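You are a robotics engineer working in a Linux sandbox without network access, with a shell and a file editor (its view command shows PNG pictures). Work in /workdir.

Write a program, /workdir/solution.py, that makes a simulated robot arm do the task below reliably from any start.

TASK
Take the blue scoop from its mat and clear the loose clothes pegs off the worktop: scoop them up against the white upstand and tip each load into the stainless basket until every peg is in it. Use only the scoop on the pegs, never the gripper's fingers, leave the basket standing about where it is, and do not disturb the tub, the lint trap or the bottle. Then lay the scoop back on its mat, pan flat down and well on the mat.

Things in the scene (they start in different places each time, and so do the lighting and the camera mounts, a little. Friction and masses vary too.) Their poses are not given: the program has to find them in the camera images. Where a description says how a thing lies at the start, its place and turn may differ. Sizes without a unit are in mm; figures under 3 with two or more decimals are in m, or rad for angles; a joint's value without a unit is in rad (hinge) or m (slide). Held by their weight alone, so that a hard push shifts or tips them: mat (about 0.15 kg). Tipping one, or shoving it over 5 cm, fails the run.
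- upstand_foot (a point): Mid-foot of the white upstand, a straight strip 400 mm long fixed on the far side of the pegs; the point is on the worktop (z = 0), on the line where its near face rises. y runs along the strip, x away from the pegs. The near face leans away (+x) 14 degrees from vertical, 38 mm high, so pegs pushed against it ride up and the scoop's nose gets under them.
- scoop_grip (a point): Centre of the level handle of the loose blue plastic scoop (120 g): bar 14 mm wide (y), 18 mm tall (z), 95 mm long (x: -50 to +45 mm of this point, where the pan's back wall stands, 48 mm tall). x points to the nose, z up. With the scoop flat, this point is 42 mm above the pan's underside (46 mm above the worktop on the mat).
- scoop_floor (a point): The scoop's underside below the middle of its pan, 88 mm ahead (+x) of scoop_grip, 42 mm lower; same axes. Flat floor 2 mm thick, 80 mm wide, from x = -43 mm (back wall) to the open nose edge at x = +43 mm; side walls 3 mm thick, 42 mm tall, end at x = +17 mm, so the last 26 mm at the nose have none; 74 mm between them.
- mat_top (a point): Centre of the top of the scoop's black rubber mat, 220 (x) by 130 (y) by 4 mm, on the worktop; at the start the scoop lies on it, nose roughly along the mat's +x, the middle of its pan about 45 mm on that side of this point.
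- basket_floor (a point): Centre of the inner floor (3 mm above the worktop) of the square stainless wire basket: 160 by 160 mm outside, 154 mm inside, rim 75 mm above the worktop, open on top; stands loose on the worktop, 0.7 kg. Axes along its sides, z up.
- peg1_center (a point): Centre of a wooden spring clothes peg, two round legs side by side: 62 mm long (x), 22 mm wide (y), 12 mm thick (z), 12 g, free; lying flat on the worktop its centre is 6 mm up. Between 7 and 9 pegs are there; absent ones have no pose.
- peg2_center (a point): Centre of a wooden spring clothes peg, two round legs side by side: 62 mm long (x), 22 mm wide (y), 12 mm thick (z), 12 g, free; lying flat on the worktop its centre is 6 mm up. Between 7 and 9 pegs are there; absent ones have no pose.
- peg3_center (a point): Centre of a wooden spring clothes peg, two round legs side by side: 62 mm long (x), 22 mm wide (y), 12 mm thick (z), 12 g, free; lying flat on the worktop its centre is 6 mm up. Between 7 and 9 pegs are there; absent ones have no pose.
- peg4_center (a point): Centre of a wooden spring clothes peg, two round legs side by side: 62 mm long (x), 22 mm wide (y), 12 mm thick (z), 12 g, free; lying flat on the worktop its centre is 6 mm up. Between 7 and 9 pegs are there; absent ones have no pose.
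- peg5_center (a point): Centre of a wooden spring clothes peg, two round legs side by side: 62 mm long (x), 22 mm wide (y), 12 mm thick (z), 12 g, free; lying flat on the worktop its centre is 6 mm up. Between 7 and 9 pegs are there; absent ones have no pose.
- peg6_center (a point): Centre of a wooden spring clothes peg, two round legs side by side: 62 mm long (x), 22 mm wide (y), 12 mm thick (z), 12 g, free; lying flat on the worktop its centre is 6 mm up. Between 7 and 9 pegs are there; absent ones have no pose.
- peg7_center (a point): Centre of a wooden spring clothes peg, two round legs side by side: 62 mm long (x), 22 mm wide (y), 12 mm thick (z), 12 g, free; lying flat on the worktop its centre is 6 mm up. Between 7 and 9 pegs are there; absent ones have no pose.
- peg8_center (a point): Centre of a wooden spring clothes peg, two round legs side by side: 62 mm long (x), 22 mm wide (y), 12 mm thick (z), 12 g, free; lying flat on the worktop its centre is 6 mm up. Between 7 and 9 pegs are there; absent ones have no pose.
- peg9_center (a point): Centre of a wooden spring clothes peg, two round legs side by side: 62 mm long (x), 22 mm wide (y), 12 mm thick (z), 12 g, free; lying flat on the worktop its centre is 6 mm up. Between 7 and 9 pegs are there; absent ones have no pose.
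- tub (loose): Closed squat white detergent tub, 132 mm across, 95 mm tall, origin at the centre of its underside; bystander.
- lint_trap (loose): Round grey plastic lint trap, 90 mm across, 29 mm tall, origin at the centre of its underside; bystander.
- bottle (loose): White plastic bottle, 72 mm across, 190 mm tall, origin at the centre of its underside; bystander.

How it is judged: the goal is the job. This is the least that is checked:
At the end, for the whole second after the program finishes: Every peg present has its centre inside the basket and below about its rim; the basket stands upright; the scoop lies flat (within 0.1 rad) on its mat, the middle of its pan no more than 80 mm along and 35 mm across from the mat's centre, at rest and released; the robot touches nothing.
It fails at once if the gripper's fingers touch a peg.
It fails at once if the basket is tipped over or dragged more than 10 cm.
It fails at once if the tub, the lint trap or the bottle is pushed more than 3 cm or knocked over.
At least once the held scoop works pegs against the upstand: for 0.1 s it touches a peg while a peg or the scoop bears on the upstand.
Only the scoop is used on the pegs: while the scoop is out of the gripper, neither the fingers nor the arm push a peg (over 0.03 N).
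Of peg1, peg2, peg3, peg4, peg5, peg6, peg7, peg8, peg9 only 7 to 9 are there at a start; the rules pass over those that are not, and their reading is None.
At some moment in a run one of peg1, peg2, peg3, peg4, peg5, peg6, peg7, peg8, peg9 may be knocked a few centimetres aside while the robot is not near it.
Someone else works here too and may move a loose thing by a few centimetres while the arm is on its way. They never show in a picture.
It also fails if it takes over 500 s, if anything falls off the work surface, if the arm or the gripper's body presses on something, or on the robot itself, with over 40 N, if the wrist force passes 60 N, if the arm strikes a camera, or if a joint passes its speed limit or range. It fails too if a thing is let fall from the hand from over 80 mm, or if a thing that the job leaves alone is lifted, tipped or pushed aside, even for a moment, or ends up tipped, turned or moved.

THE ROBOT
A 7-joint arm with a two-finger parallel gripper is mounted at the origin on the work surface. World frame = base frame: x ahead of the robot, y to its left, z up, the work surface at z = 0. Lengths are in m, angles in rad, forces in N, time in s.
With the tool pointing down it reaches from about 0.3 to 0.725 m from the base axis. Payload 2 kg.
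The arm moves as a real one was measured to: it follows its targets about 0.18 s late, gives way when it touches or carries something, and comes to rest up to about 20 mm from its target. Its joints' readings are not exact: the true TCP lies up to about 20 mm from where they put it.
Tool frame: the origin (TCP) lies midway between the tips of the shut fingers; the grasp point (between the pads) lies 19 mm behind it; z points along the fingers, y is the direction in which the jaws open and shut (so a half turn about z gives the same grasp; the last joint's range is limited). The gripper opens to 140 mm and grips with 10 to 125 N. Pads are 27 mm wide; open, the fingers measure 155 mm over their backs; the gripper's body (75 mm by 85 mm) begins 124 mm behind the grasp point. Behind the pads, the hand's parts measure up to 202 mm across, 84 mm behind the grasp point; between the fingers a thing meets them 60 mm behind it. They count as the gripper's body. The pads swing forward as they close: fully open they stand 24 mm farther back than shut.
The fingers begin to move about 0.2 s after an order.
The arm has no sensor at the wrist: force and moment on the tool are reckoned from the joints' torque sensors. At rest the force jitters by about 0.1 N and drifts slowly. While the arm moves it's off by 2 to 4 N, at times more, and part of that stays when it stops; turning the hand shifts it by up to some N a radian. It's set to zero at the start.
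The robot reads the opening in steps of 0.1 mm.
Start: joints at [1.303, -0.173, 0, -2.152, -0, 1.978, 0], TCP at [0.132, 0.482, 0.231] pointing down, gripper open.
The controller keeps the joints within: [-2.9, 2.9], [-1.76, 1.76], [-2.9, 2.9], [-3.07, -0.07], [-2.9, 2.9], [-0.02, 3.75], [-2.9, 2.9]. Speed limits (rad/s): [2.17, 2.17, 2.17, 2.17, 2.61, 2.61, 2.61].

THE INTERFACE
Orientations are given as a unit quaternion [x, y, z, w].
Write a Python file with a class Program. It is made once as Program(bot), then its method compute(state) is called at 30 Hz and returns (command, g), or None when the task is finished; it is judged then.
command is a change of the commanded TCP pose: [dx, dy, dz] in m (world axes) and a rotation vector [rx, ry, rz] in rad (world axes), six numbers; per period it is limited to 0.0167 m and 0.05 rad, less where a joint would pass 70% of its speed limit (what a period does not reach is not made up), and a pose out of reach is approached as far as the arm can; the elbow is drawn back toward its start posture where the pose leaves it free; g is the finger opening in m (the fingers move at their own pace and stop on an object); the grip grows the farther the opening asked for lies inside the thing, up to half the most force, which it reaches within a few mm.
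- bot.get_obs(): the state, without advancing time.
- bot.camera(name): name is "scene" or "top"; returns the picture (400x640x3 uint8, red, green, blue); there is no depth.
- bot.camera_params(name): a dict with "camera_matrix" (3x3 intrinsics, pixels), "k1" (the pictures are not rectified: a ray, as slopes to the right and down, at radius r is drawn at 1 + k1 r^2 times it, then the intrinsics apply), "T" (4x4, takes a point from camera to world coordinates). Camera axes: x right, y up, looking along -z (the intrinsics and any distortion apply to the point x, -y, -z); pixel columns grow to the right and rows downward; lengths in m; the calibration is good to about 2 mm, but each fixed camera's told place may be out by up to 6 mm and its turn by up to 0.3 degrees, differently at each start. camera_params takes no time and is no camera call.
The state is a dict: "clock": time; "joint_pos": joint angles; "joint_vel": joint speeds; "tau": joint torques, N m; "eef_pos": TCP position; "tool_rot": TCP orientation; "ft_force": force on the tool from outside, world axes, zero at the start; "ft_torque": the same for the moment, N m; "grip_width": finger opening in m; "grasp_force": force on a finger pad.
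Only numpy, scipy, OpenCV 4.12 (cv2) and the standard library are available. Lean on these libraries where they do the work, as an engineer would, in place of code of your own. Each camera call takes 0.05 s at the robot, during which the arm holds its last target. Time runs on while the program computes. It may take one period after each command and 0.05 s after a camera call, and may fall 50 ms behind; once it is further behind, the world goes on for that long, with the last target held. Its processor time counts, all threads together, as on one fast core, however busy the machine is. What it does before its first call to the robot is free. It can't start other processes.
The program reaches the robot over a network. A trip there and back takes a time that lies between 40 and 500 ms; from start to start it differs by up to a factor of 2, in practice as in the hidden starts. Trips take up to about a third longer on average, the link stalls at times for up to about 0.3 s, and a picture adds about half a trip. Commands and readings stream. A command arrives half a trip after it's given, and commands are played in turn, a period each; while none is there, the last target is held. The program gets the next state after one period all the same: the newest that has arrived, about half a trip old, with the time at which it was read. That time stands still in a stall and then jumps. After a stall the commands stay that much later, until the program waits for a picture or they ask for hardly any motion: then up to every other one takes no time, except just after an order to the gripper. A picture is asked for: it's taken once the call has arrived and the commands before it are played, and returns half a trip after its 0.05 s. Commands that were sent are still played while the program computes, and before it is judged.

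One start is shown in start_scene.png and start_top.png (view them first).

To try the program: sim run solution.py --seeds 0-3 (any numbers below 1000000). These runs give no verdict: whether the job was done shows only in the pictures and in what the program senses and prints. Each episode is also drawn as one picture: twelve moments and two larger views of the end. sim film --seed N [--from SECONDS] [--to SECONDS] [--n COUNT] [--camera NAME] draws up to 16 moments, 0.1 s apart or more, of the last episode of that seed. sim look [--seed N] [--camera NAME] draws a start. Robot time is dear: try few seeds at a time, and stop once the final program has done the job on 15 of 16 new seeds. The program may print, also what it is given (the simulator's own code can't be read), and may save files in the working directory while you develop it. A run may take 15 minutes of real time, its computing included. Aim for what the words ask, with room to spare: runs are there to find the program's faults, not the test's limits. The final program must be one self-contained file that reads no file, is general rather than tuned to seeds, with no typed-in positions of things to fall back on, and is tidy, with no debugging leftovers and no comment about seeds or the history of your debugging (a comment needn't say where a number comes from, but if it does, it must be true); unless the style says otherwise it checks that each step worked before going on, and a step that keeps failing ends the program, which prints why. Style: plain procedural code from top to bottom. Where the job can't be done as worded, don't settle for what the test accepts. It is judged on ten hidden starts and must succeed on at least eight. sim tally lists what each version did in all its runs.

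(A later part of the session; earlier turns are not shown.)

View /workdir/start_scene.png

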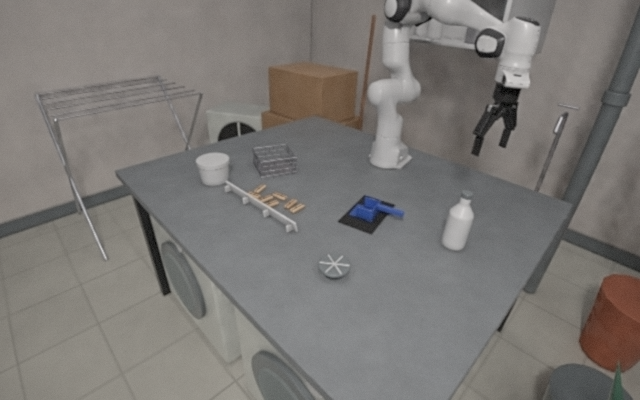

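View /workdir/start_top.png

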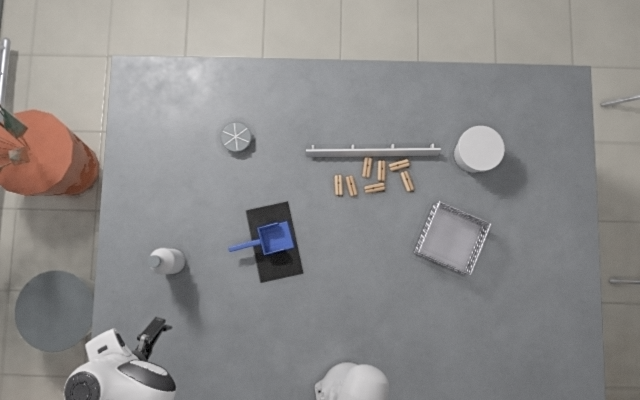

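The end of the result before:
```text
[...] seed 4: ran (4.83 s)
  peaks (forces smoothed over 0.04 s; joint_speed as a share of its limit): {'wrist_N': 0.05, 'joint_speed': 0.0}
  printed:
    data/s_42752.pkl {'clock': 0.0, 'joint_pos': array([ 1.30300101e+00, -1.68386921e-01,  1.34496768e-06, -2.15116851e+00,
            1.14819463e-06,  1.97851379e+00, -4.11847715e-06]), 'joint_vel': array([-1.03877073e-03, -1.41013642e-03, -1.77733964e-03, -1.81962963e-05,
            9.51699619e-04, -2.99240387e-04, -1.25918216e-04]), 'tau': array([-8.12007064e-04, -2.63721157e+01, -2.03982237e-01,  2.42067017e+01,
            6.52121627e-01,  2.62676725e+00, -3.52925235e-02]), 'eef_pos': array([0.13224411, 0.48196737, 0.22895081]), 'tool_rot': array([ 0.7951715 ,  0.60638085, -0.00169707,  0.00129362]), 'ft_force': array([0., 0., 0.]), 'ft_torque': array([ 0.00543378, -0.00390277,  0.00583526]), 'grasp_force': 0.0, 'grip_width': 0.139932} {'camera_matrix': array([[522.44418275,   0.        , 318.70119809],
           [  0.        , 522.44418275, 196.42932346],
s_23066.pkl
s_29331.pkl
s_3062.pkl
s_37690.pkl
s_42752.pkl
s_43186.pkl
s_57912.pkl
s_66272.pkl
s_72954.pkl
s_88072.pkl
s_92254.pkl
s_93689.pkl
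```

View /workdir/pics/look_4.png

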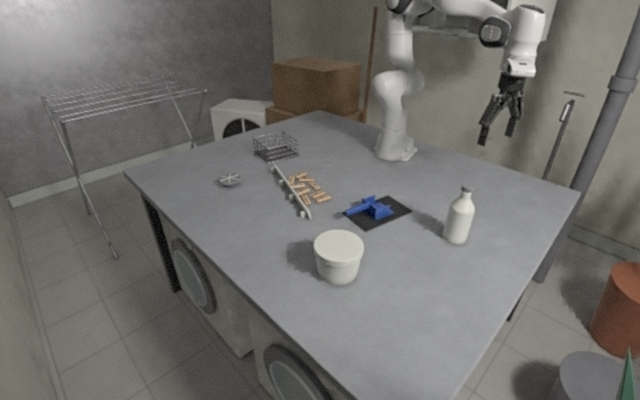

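```bash
cd /workdir; i=0; for f in $(ls -tr data/s_*.pkl); do echo $f; done | tr '\n' ' '
cat > lib.py <<'E'
import numpy as np, cv2, pickle, glob
def proj(p,P):
    T=p['T'];K=p['camera_matrix']
    c=(np.asarray(P,float)-T[:3,3])@T[:3,:3]
    x=c[...,0]/-c[...,2]; y=c[...,1]/c[...,2]
    f=1+p['k1']*(x*x+y*y)
    return np.stack([K[0,0]*x*f+K[0,2],K[1,1]*y*f+K[1,2]],-1)
def ortho(im,p,z=0,res=.002,x0=.1,x1=.95,y0=-.6,y1=.7):
    X,Y=np.meshgrid(np.arange(x1,x0,-res),np.arange(y1,y0,-res),indexing='ij')
    uv=proj(p,np.stack([X,Y,X*0+z],-1)).astype('f4')
    return cv2.remap(im,uv[...,0],uv[...,1],cv2.INTER_CUBIC)
def load():
    return [pickle.load(open(f,'rb')) for f in sorted(glob.glob('data/s_*.pkl'))]
def tile(L,n,name):
    L=list(L)
    while len(L)%n: L.append(L[0]*0)
    cv2.imwrite(name,np.vstack([np.hstack(L[i:i+n]) for i in range(0,len(L),n)])[...,::-1])
E
python3 -c "
from lib import *
D=load()
tile([ortho(np.mean(d['top'],0).astype('u1'),d['top_p'],res=.0025) for d in D],3,'a.png')
"
```

View /workdir/a.png

```text
data/s_88072.pkl data/s_29331.pkl data/s_66272.pkl data/s_37690.pkl data/s_42752.pkl data/s_57912.pkl data/s_43186.pkl data/s_93689.pkl data/s_72954.pkl data/s_3062.pkl data/s_92254.pkl data/s_23066.pkl
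```

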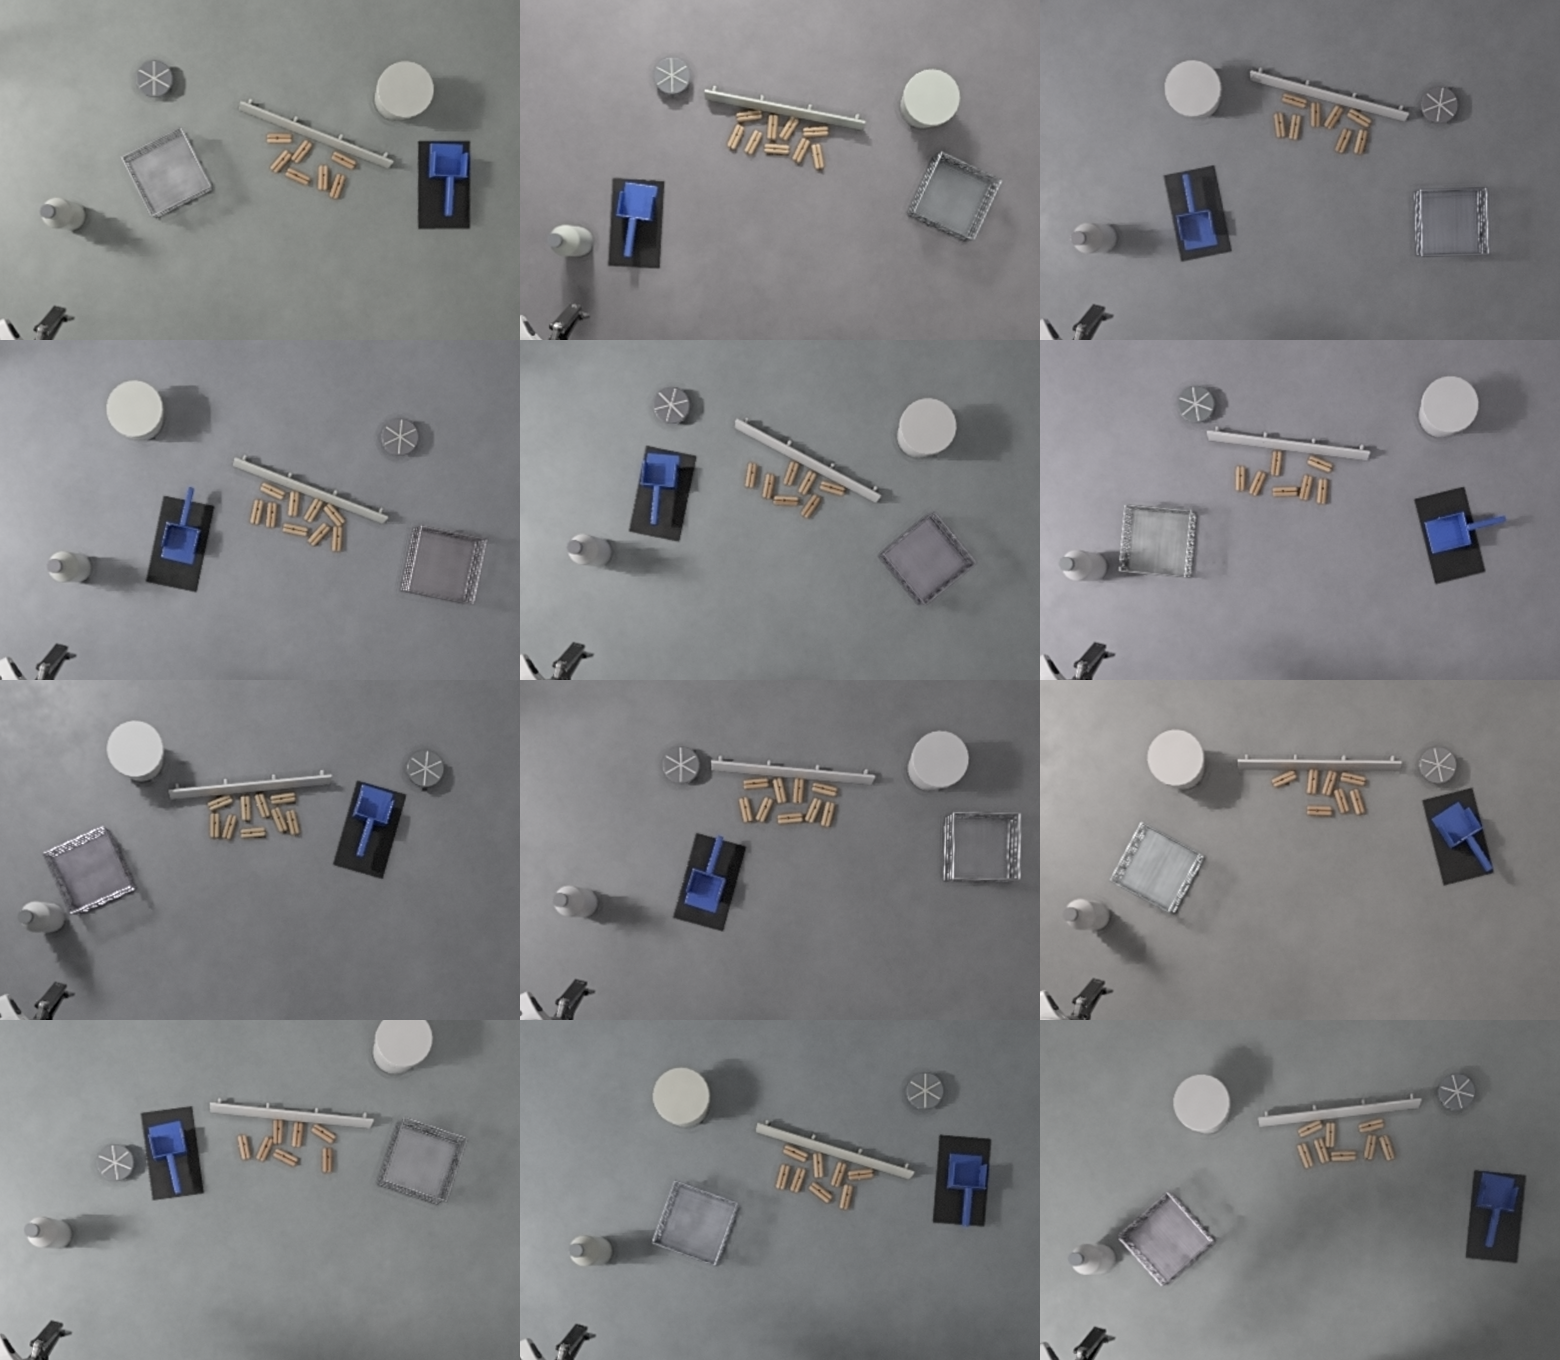

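```bash
cd /workdir; python3 -c "
from lib import *
D=load()
L=[]
for d in [D[1],D[7]]:
  t=np.mean(d['top'],0).astype('u1'); s=np.mean(d['scene'],0).astype('u1')
  L.append(cv2.resize(t[100:290,150:550],None,fx=4,fy=4,interpolation=cv2.INTER_CUBIC))
  L.append(cv2.resize(s[130:280,170:490],None,fx=5,fy=5,interpolation=cv2.INTER_CUBIC))
  print(np.std(d['top'][0].astype(float)-d['top'][1]))
cv2.imwrite('a.png',np.vstack(L[:2])[...,::-1]);cv2.imwrite('b.png',np.vstack(L[2:])[...,::-1])
"
```

View /workdir/a.png

View /workdir/b.png

```text
1.876886429153779
2.087803858208738
```

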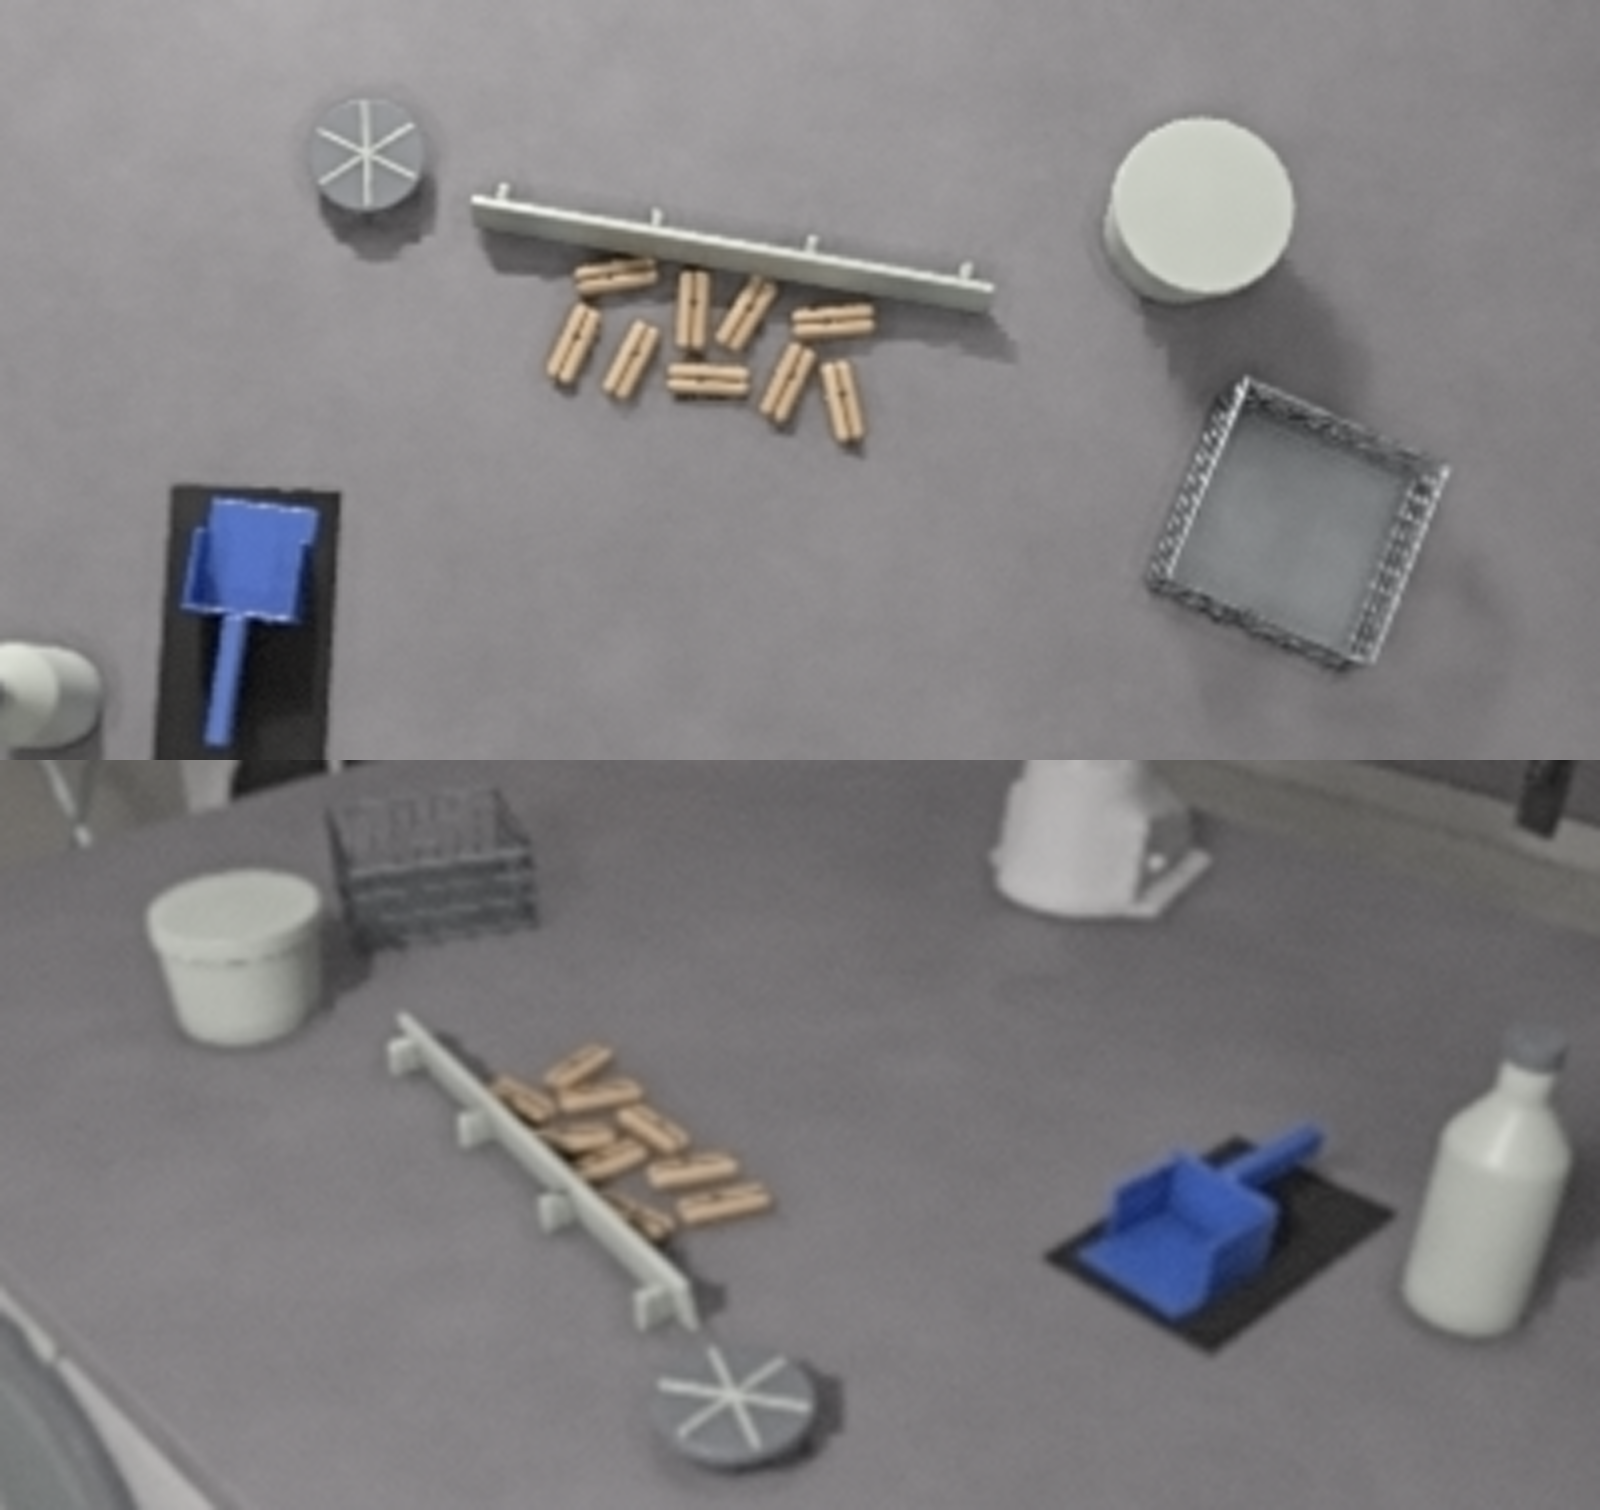

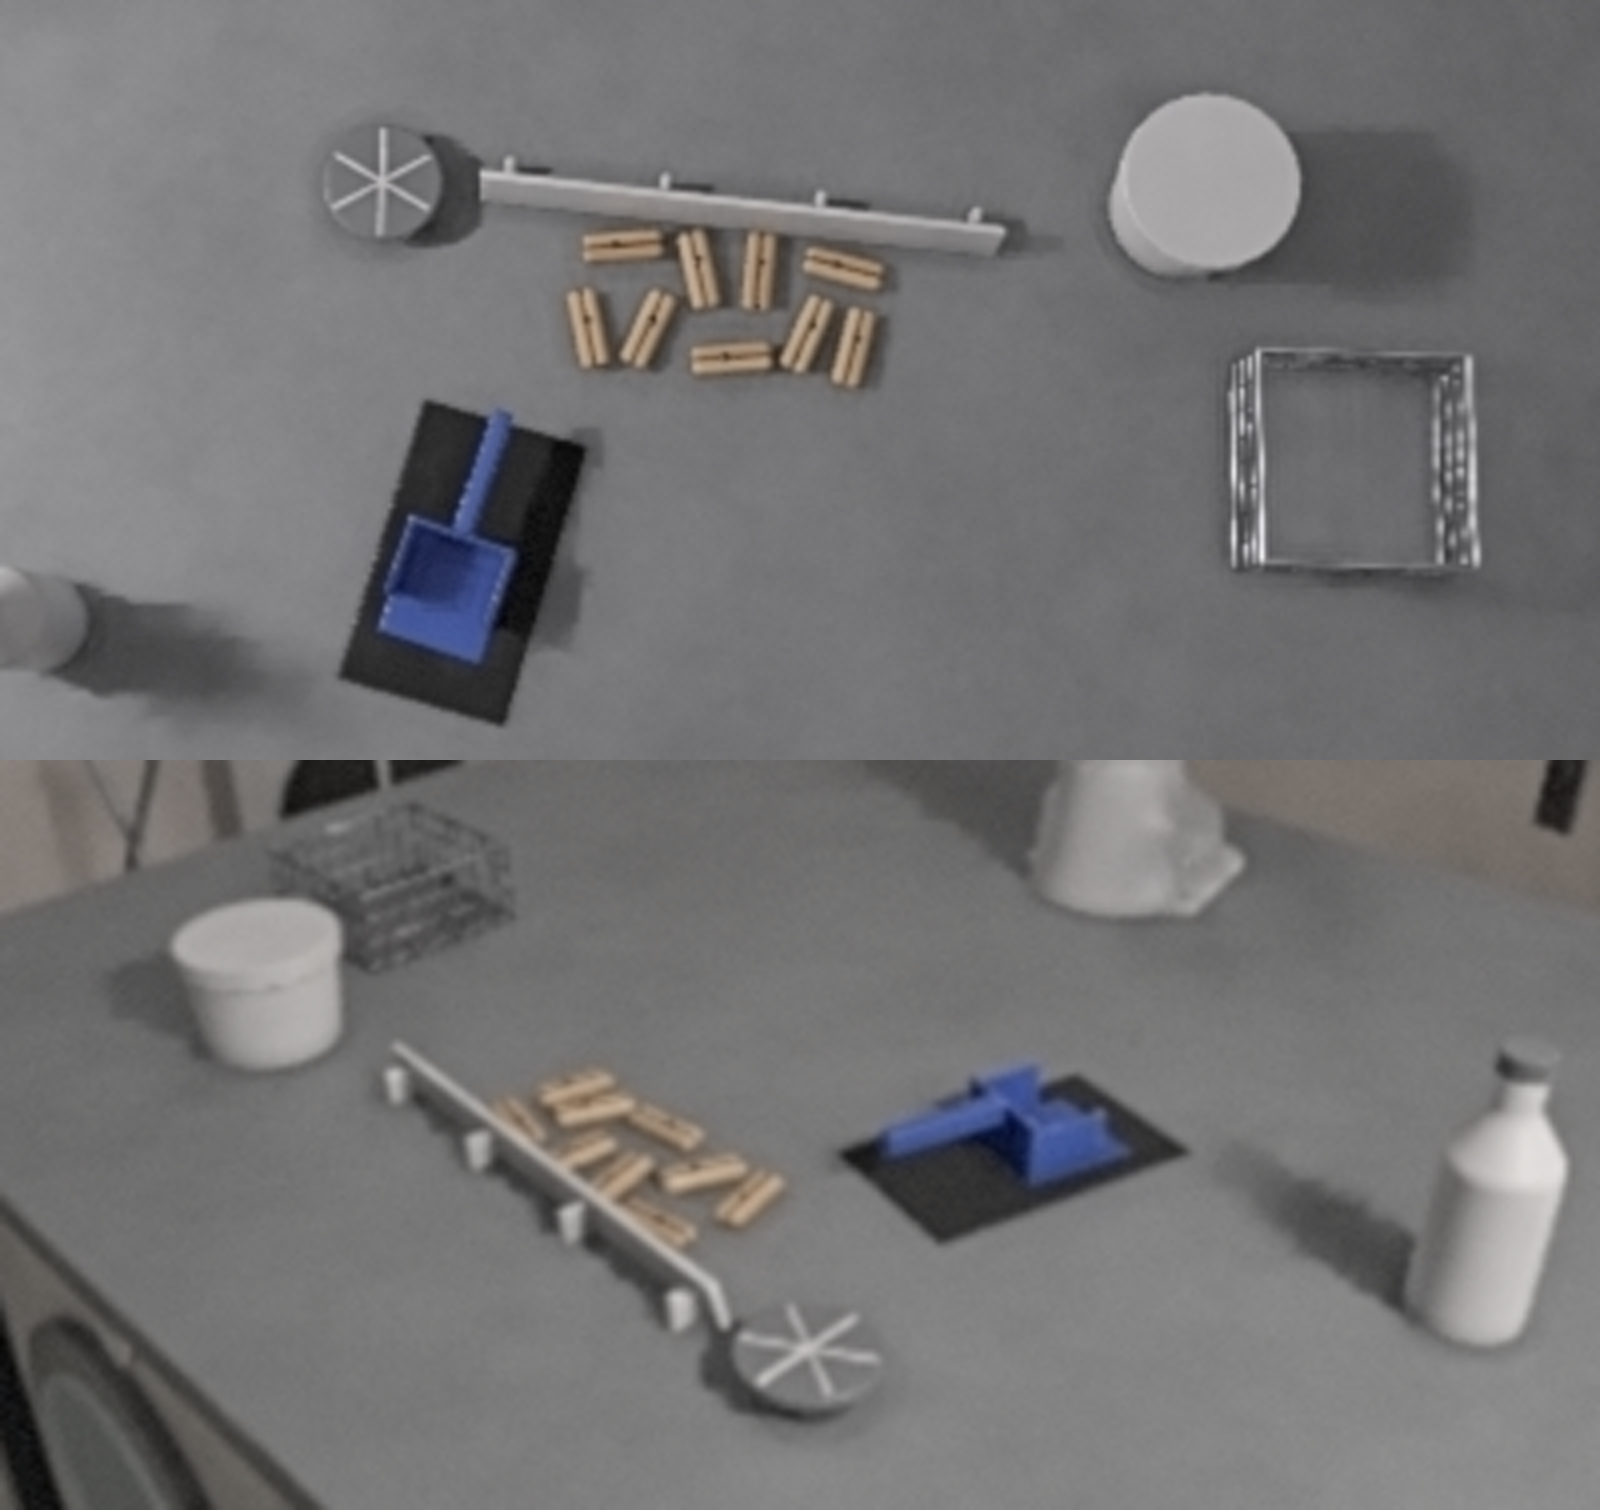

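```bash
cd /workdir; cat > p1.py <<'E'
"""Scoop the clothes pegs into the basket, then lay the scoop back on its mat.

Poses are 4x4 matrices. The world is taken as the top camera sees it; the arm
and the scene camera are calibrated against that camera during the job.
The job itself is the generator `job` near the end of the file.
"""
from itertools import product
from types import SimpleNamespace

import cv2
import numpy as np
from scipy import ndimage
from scipy.optimize import least_squares, minimize
from scipy.spatial.transform import Rotation

cv2.setNumThreads(1)

DT = 1 / 30
UP = np.array([0.0, 0.0, 1.0])

# The scoop's frame: origin under the middle of the nose edge, x forward, z up.
GRIP = np.array([-0.131, 0.0, 0.042])
PAN_MIDDLE = np.array([-0.043, 0.0, 0.0])
SCOOP_BOXES = np.array([list(product(*box)) for box in (
    ((-0.086, 0.0), (-0.040, 0.040), (0.0, 0.002)),        # floor
    ((-0.086, -0.026), (0.037, 0.040), (0.0, 0.042)),      # side walls
    ((-0.086, -0.026), (-0.040, -0.037), (0.0, 0.042)),
    ((-0.087, -0.084), (-0.040, 0.040), (0.0, 0.048)),     # back wall
    ((-0.181, -0.086), (-0.007, 0.007), (0.033, 0.051)))])  # handle
MAT_SIZE = (0.220, 0.130)
MAT_TOP = 0.004
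BASKET_HALF = 0.079
BASKET_RIM = 0.075
UPSTAND_HALF = 0.200
PEG_SIZE = (0.062, 0.022)

# Maps of the worktop: rows run along x, columns along y.
MAP_ORIGIN = np.array([0.10, -0.70])
MAP_SIZE = np.array([0.90, 1.40])


class Failure(Exception):
    """A step that did not work; the message says why."""


# ---------------------------------------------------------------- geometry

def pose(position=(0, 0, 0), yaw=0.0, pitch=0.0, roll=0.0):
    """A pose from a position and angles; positive pitch dips the x axis."""
    T = np.eye(4)
    T[:3, :3] = Rotation.from_euler("ZYX", [yaw, pitch, roll]).as_matrix()
    T[:3, 3] = position
    return T


def nudged(T, change):
    """T shifted and turned about its own origin by six numbers in world axes."""
    out = T.copy()
    out[:3, 3] += change[:3]
    out[:3, :3] = cv2.Rodrigues(np.array(change[3:], float))[0] @ T[:3, :3]
    return out


def difference(A, B):
    """The change that nudges B into A."""
    return np.r_[A[:3, 3] - B[:3, 3], Rotation.from_matrix(A[:3, :3] @ B[:3, :3].T).as_rotvec()]


def to_world(T, points):
    return np.asarray(points, float) @ T[:3, :3].T + T[:3, 3]


def to_local(T, points):
    return (np.asarray(points, float) - T[:3, 3]) @ T[:3, :3]


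def heading(T):
    return np.arctan2(T[1, 0], T[0, 0])


def wrap(angle):
    return (angle + np.pi) % (2 * np.pi) - np.pi


# ------------------------------------------------------------------ vision

def project(camera, points):
    local = to_local(camera["T"], points)
    slopes = local[..., :2] / local[..., 2:] * [-1, 1]
    slopes = slopes * (1 + camera["k1"] * (slopes ** 2).sum(-1, keepdims=True))
    K = camera["camera_matrix"]
    return slopes * [K[0, 0], K[1, 1]] + K[:2, 2]


def sample(image, camera, points):
    """The image's values at a two-dimensional array of world points."""
    return cv2.remap(image, project(camera, points).astype(np.float32), None,
                     cv2.INTER_CUBIC, borderMode=cv2.BORDER_REPLICATE)


def grid(xs, ys, z):
    return np.stack(np.broadcast_arrays(xs[:, None], ys[None, :], z), -1)


def worktop_map(image, camera, z, cell):
    """The picture redrawn on the level plane at height z."""
    xs, ys = (start + np.arange(0, size, cell) for start, size in zip(MAP_ORIGIN, MAP_SIZE))
    return sample(image, camera, grid(xs, ys, z))


def blobs(mask, least):
    """Row and column indices of each connected patch of at least `least` cells."""
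    count, labels, stats, _ = cv2.connectedComponentsWithStats(mask.astype(np.uint8))
    return [np.argwhere(labels == i) for i in range(1, count) if stats[i, cv2.CC_STAT_AREA] >= least]


def rectangle(points):
    """Centre, heading (away from the robot), length and width of the tightest rectangle."""
    centre, (a, b), angle = cv2.minAreaRect((points * 1000).astype(np.float32))
    yaw = np.radians(angle if a >= b else angle + 90)
    return np.array(centre) / 1000, wrap(2 * yaw) / 2, max(a, b) / 1000, min(a, b) / 1000


def disc(size):
    return cv2.getStructuringElement(cv2.MORPH_ELLIPSE, (size, size))


def blueness(image):
    return image[..., 2] - 1.08 * image[..., :2].mean(-1)


def woodiness(image):
    """How much redder than the worktop each pixel is, whatever its brightness."""
    red = (image[..., 0] - image[..., 2]) / (image[..., 0] + image[..., 2] + 20)
    return red - np.median(red[100:300, 150:550])


def scoop_outline(image):
    """Points (column, row) on the edge of the scoop's blue patch, to a fraction of a pixel."""
    blue = blueness(image)
    strong = (blue > 18) & (blue > 0.3 * image[..., 2])
    patches = blobs(cv2.dilate(strong.astype(np.uint8), disc(15)), 400)
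    if not patches:
        return np.empty((0, 2))
    patch = max(patches, key=lambda cells: strong[tuple(cells.T)].sum())
    (top, left), (bottom, right) = patch.min(0), patch.max(0) + 1
    blue = blue[top:bottom, left:right]
    share = blue / np.maximum(cv2.dilate(cv2.medianBlur(blue, 3), disc(5)), 30)
    fine = cv2.resize(share, None, fx=4, fy=4, interpolation=cv2.INTER_CUBIC) > 0.5
    contours, _ = cv2.findContours(fine.astype(np.uint8), cv2.RETR_EXTERNAL, cv2.CHAIN_APPROX_NONE)
    points = np.vstack([np.empty((0, 2))] + [c[::5, 0] for c in contours if len(c) > 50])
    return (points + 0.5) / 4 - 0.5 + [left, top]


def outline_misfit(outline, camera, scoop):
    """How far, in pixels, each outline point lies outside a scoop at this pose."""
    misfit = np.full(len(outline), np.inf)
    for corners in project(camera, to_world(scoop, SCOOP_BOXES)):
        hull = corners[cv2.convexHull(corners.astype(np.float32), returnPoints=False)[:, 0]]
        normals = (np.roll(hull, -1, 0) - hull)[:, ::-1] * [1, -1]
        normals /= np.linalg.norm(normals, axis=1, keepdims=True)
        misfit = np.minimum(misfit, (outline @ normals.T - (hull * normals).sum(1)).max(1))
    return misfit


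def find_scoop(image, camera):
    """Pose of the scoop lying flat on its mat."""
    outline = scoop_outline(image)
    cells = np.argwhere(worktop_map(blueness(image), camera, 0.025, 0.004) > 25)
    if len(outline) < 60 or len(cells) < 100:
        raise Failure("the scoop is not to be seen")
    centre = MAP_ORIGIN + np.median(cells, 0) * 0.004
    fits = [least_squares(lambda p: outline_misfit(outline, camera, pose([*p[:2], MAT_TOP], p[2])),
                          [centre[0] + 0.055 * np.cos(yaw), centre[1] + 0.055 * np.sin(yaw), yaw],
                          x_scale=[0.01, 0.01, 0.1], loss="soft_l1", max_nfev=25)
            for yaw in np.arange(8) * np.pi / 4]
    best = min(fits, key=lambda fit: fit.cost)
    if np.median(abs(best.fun)) > 0.8:
        raise Failure("the blue patch does not look like the scoop lying flat")
    return pose([*best.x[:2], MAT_TOP], best.x[2])


def find_mat(image, camera):
    """Pose of the mat's top, with x along its length and away from the robot."""
    view = worktop_map(image, camera, MAT_TOP, 0.002)
    dark = (view.max(-1) < 0.55 * np.median(view)).astype(np.uint8)
    covered = cv2.morphologyEx(dark | (blueness(view) > 10), cv2.MORPH_CLOSE, disc(5))
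    covered = cv2.morphologyEx(covered, cv2.MORPH_OPEN, disc(15))
    for cells in blobs(covered, 4000):
        cells = cells[dark[tuple(cells.T)] > 0]
        centre, yaw, length, width = rectangle(MAP_ORIGIN + cells * 0.002)
        if np.allclose((length, width), MAT_SIZE, atol=0.025):
            return pose([*centre, MAT_TOP], yaw)
    raise Failure("the mat is not to be seen")


def find_upstand(image, camera):
    """Pose of the upstand's foot: a long bright strip, then the near edge of that strip."""
    grey = image.min(-1)
    view = worktop_map(grey, camera, 0.025, 0.002)
    contrast = view / cv2.morphologyEx(view, cv2.MORPH_OPEN, disc(25)).clip(np.median(view) * 0.8)
    for level in (1.5, 1.4, 1.3, 1.2, 1.6, 1.7, 1.12):
        bright = cv2.morphologyEx((contrast > level).astype(np.uint8), cv2.MORPH_OPEN, disc(5))
        strips = [rectangle(MAP_ORIGIN + cells * 0.002) for cells in blobs(bright, 600)]
        strips = [s for s in strips if abs(s[2] - 2 * UPSTAND_HALF) < 0.02 and s[3] < 0.045]
        if strips:
            break
    else:
        raise Failure("the upstand is not to be seen")
    foot = pose([*strips[0][0], 0], wrap(2 * strips[0][1] + np.pi) / 2)
    ys = np.arange(-0.19, 0.19, 0.004)
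    for xs in (np.arange(-0.03, 0.005, 0.0005), np.arange(-0.005, 0.005, 0.00025)):
        band = sample(grey, camera, to_world(foot, grid(xs, ys, 0.0)))
        edge = xs[ndimage.gaussian_filter(band, (3, 1), order=(1, 0), mode="nearest").argmax(0)]
        offset, slope = least_squares(lambda p: p[0] + p[1] * ys - edge, [np.median(edge), 0],
                                      loss="cauchy", f_scale=0.001).x
        foot = foot @ pose([offset, 0, 0], -np.arctan(slope))
    return foot


def find_basket(image, camera):
    """Pose of the basket: four walls of fine wire texture with bare worktop around them."""
    grey = np.log(image.mean(-1) + 10)
    thin = np.maximum(cv2.morphologyEx(grey, cv2.MORPH_TOPHAT, np.ones((3, 3))),
                      cv2.morphologyEx(grey, cv2.MORPH_BLACKHAT, np.ones((3, 3))))
    other = (woodiness(image) > 0.09) | (blueness(image) > 18) | (cv2.blur(grey, (7, 7)) < np.median(grey) - 0.8)
    texture = np.clip(thin / 0.1 - 0.3, 0, 1) * (1 - cv2.dilate(other.astype(np.uint8), disc(3)))
    texture = cv2.GaussianBlur(texture.astype(np.float32), (0, 0), 1.0)

    def square(half, heights):
        side = grid(np.array([half]), np.linspace(-half, half, 12), 0.0)[0]
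        return np.array([np.vstack([to_world(pose([0, 0, z], k * np.pi / 2), side) for z in heights])
                         for k in range(4)])

    walls = square(BASKET_HALF, np.linspace(0.005, BASKET_RIM, 4))
    around = square(BASKET_HALF + 0.03, [BASKET_RIM / 2])

    def score(p):
        basket = pose([*p[:2], 0], p[2])
        sides = sample(texture, camera, to_world(basket, walls)).mean(1)
        return (sides.mean() + sides.min()) / 2 - sample(texture, camera, to_world(basket, around)).mean() / 2

    view = worktop_map(texture, camera, BASKET_RIM / 2, 0.005)
    guesses = []
    for yaw in np.radians(np.arange(0, 90, 7.5)):
        kernel = np.zeros((51, 51), np.float32)
        cells = np.rint(to_world(pose(yaw=yaw), walls)[..., :2] / 0.005).astype(int) + 25
        kernel[cells[..., 0], cells[..., 1]] = 1
        peak = cv2.minMaxLoc(cv2.filter2D(view, -1, kernel, borderType=cv2.BORDER_CONSTANT))[3]
        guesses.append(np.r_[MAP_ORIGIN + np.array(peak[::-1]) * 0.005, yaw])
    guess = max(guesses, key=score)
    simplex = guess + np.vstack([np.zeros(3), np.diag([0.005, 0.005, 0.06])])
    fit = minimize(lambda p: -score(p), guess, method="Nelder-Mead",
                   options=dict(initial_simplex=simplex, xatol=3e-4, fatol=1e-3))
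    if -fit.fun < 0.2:
        raise Failure("the basket is not to be seen")
    return pose([*fit.x[:2], 0], fit.x[2])


def find_pegs(image, camera):
    """Rows (x, y, heading): peg-sized rectangles laid one by one over the wood-coloured patches."""
    cell, half = 0.002, 20
    wood = worktop_map(woodiness(image), camera, 0.008, cell)
    offsets = np.mgrid[-half:half + 1, -half:half + 1] * cell
    yaws = np.radians(np.arange(0, 180, 6))
    depths = [np.minimum(PEG_SIZE[0] / 2 - abs(offsets[0] * np.cos(yaw) + offsets[1] * np.sin(yaw)),
                         PEG_SIZE[1] / 2 - abs(offsets[1] * np.cos(yaw) - offsets[0] * np.sin(yaw)))
              for yaw in yaws]
    bodies = [np.clip(depth / cell + 0.5, 0, 1) for depth in depths]
    rims = [np.clip(depth / cell + 2.5, 0, 1) - body for depth, body in zip(depths, bodies)]
    kernels = [((body - 0.4 * rim) / body.sum()).astype(np.float32) for body, rim in zip(bodies, rims)]
    pegs = []
    for cells in blobs(wood > 0.08, 80):
        corner = cells.min(0) - 2 * half
        patch = np.zeros(np.ptp(cells, axis=0) + 4 * half + 1, np.float32)
        patch[tuple((cells - corner).T)] = np.clip((wood[tuple(cells.T)] - 0.06) / 0.12, 0, 1)
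        while True:
            scores = np.array([cv2.filter2D(patch, -1, kernel) for kernel in kernels])
            k, row, column = np.unravel_index(scores.argmax(), scores.shape)
            if scores[k, row, column] < 0.35:
                break
            pegs.append([*(MAP_ORIGIN + (corner + [row, column]) * cell), yaws[k]])
            patch[row - half:row + half + 1, column - half:column + half + 1] *= depths[k] < -0.001
    return np.reshape(pegs, (-1, 3))

E
cat > tv.py <<'E'
from lib import *
from p1 import *
import time
L=[]
def draw(im,p,res=.002):
    o=ortho(im.astype('u1'),p,res=res,x0=.25,x1=.85,y0=-.6,y1=.55)
    def px(P): 
        P=np.array(P,float); c=p['T'][:3,3]; P=c+(P-c)*(c[2]/(c[2]-P[:,2:]))
        return np.int32(np.c_[(.55-P[:,1])/res,(.85-P[:,0])/res]*16)
    def poly(T,a,b,z,col): cv2.polylines(o,[px(to_world(T,[[-a,-b,z],[a,-b,z],[a,b,z],[-a,b,z]]))],True,col,1,cv2.LINE_AA,4)
    r={};ts=[]
    for f in (find_scoop,find_mat,find_upstand,find_basket,find_pegs):
        t=time.time()
        try: r[f.__name__[5:]]=f(im,p)
        except Failure as e: print(e)
        ts.append(time.time()-t)
    if 'mat' in r: poly(r['mat'],.11,.065,0,(255,0,0))
    if 'upstand' in r: poly(r['upstand'],0,.2,0,(255,0,0))
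    if 'basket' in r: poly(r['basket'],.08,.08,.075,(255,0,0))
    if 'scoop' in r:
        for b in SCOOP_BOXES: cv2.polylines(o,[cv2.convexHull(px(to_world(r['scoop'],b)))],True,(255,255,0),1,cv2.LINE_AA,4)
        m=outline_misfit(scoop_outline(im),p,r['scoop']); print('%.2f %.2f'%(m.mean(),m.std()),end=' ')
    for g in r['pegs']: poly(pose([*g[:2],.008],g[2]),.031,.011,0,(0,255,0))
    print(len(r['pegs']),np.round(ts,2))
    return o
if __name__=='__main__':
    tile([draw(np.mean(d['top'][:2],0).astype('f4'),d['top_p']) for d in load()],3,'a.png')
E
python3 tv.py
```

View /workdir/a.png

```text
0.55 0.36 7 [0.2  0.09 0.07 0.06 0.36]
0.47 0.34 9 [0.18 0.07 0.08 0.06 0.46]
0.51 0.35 8 [0.16 0.06 0.06 0.07 0.4 ]
0.43 0.42 9 [0.19 0.06 0.06 0.07 0.44]
0.20 0.32 7 [0.19 0.06 0.06 0.06 0.37]
0.66 0.44 8 [0.19 0.06 0.06 0.06 0.38]
0.60 0.42 9 [0.16 0.06 0.07 0.07 0.42]
0.63 0.39 9 [0.17 0.06 0.06 0.07 0.42]
the upstand is not to be seen
0.49 0.41 7 [0.18 0.06 0.06 0.06 0.34]
0.31 0.37 7 [0.18 0.06 0.06 0.07 0.38]
0.46 0.37 8 [0.18 0.06 0.06 0.06 0.39]
0.29 0.33 8 [0.18 0.06 0.06 0.07 0.38]
```

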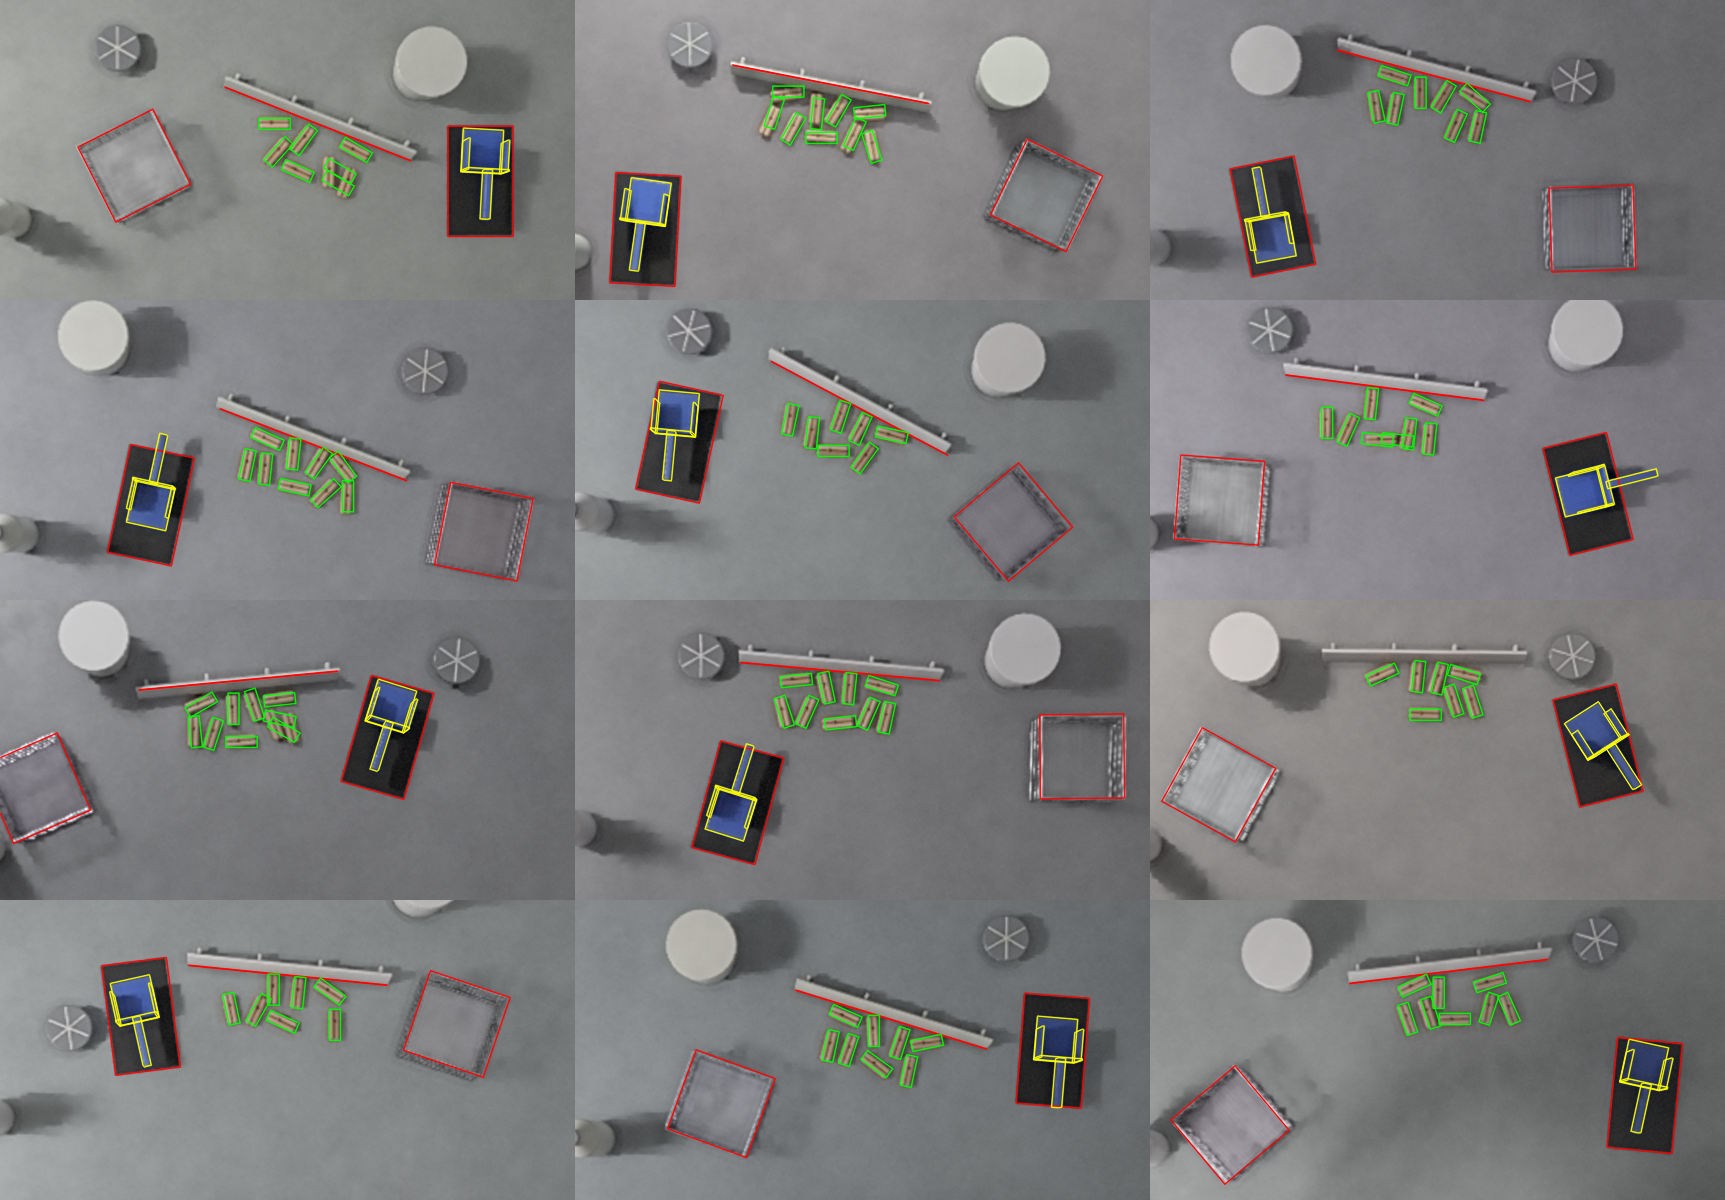

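```bash
cd /workdir; cat > t.py <<'E'
from lib import *
from p1 import *
np.set_printoptions(linewidth=250,precision=3,suppress=True)
L=[]
xs=np.arange(-.02,.034,.002);print(np.int32(np.round(xs*1000)))
for i,d in enumerate(load()):
    im=np.mean(d['top'][:2],0).astype('f4');p=d['top_p']
    try: f=find_upstand(im,p)
    except Failure: f=pose([.735,0,0])
    print(np.int32(sample(im.mean(-1),p,to_world(f,grid(xs,np.arange(-.19,.19,.004),.038))).mean(1)),f[:2,3])
    if i in(0,1,5,6):
        G=to_world(f,grid(np.arange(.03,-.15,-.0006),np.arange(.15,-.15,-.0006),.008))
        L.append(sample(im,p,G).clip(0,255).astype('u1'))
        L.append(np.repeat(sample(woodiness(im)*800,p,G)[...,None],3,2).clip(0,255).astype('u1'))
        L.append(np.repeat(sample(im[...,0]*1.5-50,p,G)[...,None],3,2).clip(0,255).astype('u1'))
tile(L,3,'a.png')
E
python3 t.py
```

View /workdir/a.png

```text
[-20 -18 -16 -14 -12 -10  -8  -6  -4  -2   0   2   4   6   8  10  12  14  16  18  20  22  24  26  28  30  32  34]
[124 119 116 114 110 107 116 130 137 141 143 144 146 151 166 181 178 150 115 101 104 114 121 126 127 128 131 134] [ 0.603 -0.085]
[111 113 114 113 118 143 190 223 213 174 145 137 139 143 145 146 146 147 150 152 153 153 153 153 153 153 153 153] [0.682 0.04 ]
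[102  98  94  90  86  92 113 130 135 138 141 144 146 149 157 167 166 140  99  73  70  76  85  94 101 106 110 114] [ 0.699 -0.017]
[124 119 116 115 111 104 106 125 142 149 153 156 158 162 171 182 180 153 108  81  77  84  94 105 112 117 122 127] [ 0.561 -0.076]
[122 120 118 113 105 104 122 147 159 163 165 167 169 172 180 188 185 157 111  77  71  78  85  89  90  94 102 113] [ 0.634 -0.018]
[129 125 122 119 115 122 142 156 161 164 167 169 170 174 184 195 191 158 112  88  90 103 115 122 127 131 134 137] [0.676 0.081]
[102 104 105 105 107 127 168 200 192 153 121 110 112 114 116 117 116 118 121 122 122 122 122 122 123 123 123 123] [0.69  0.074]
[104  99  95  92  91  99 114 123 127 130 133 134 135 140 158 178 179 151 115  98  99 107 112 114 113 114 116 118] [0.708 0.021]
[ 94  91  92  95  99 103 106 107 110 128 162 188 185 159 133 123 123 126 127 129 131 132 133 135 135 136 136 136] [0.735 0.   ]
[123 121 118 113 110 121 142 155 159 162 164 166 168 171 181 193 191 160 117  94  94 105 116 122 125 129 133 136] [ 0.7   -0.025]
[109 103  98  94  90  88 105 131 145 149 152 155 157 160 165 170 166 141  98  71  68  73  78  81  82  82  86  95] [ 0.612 -0.081]
[110 107 105 102  99 102 120 138 145 148 150 153 155 157 164 171 166 140 104  84  83  86  88  89  90  92  97 104] [ 0.708 -0.046]
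```

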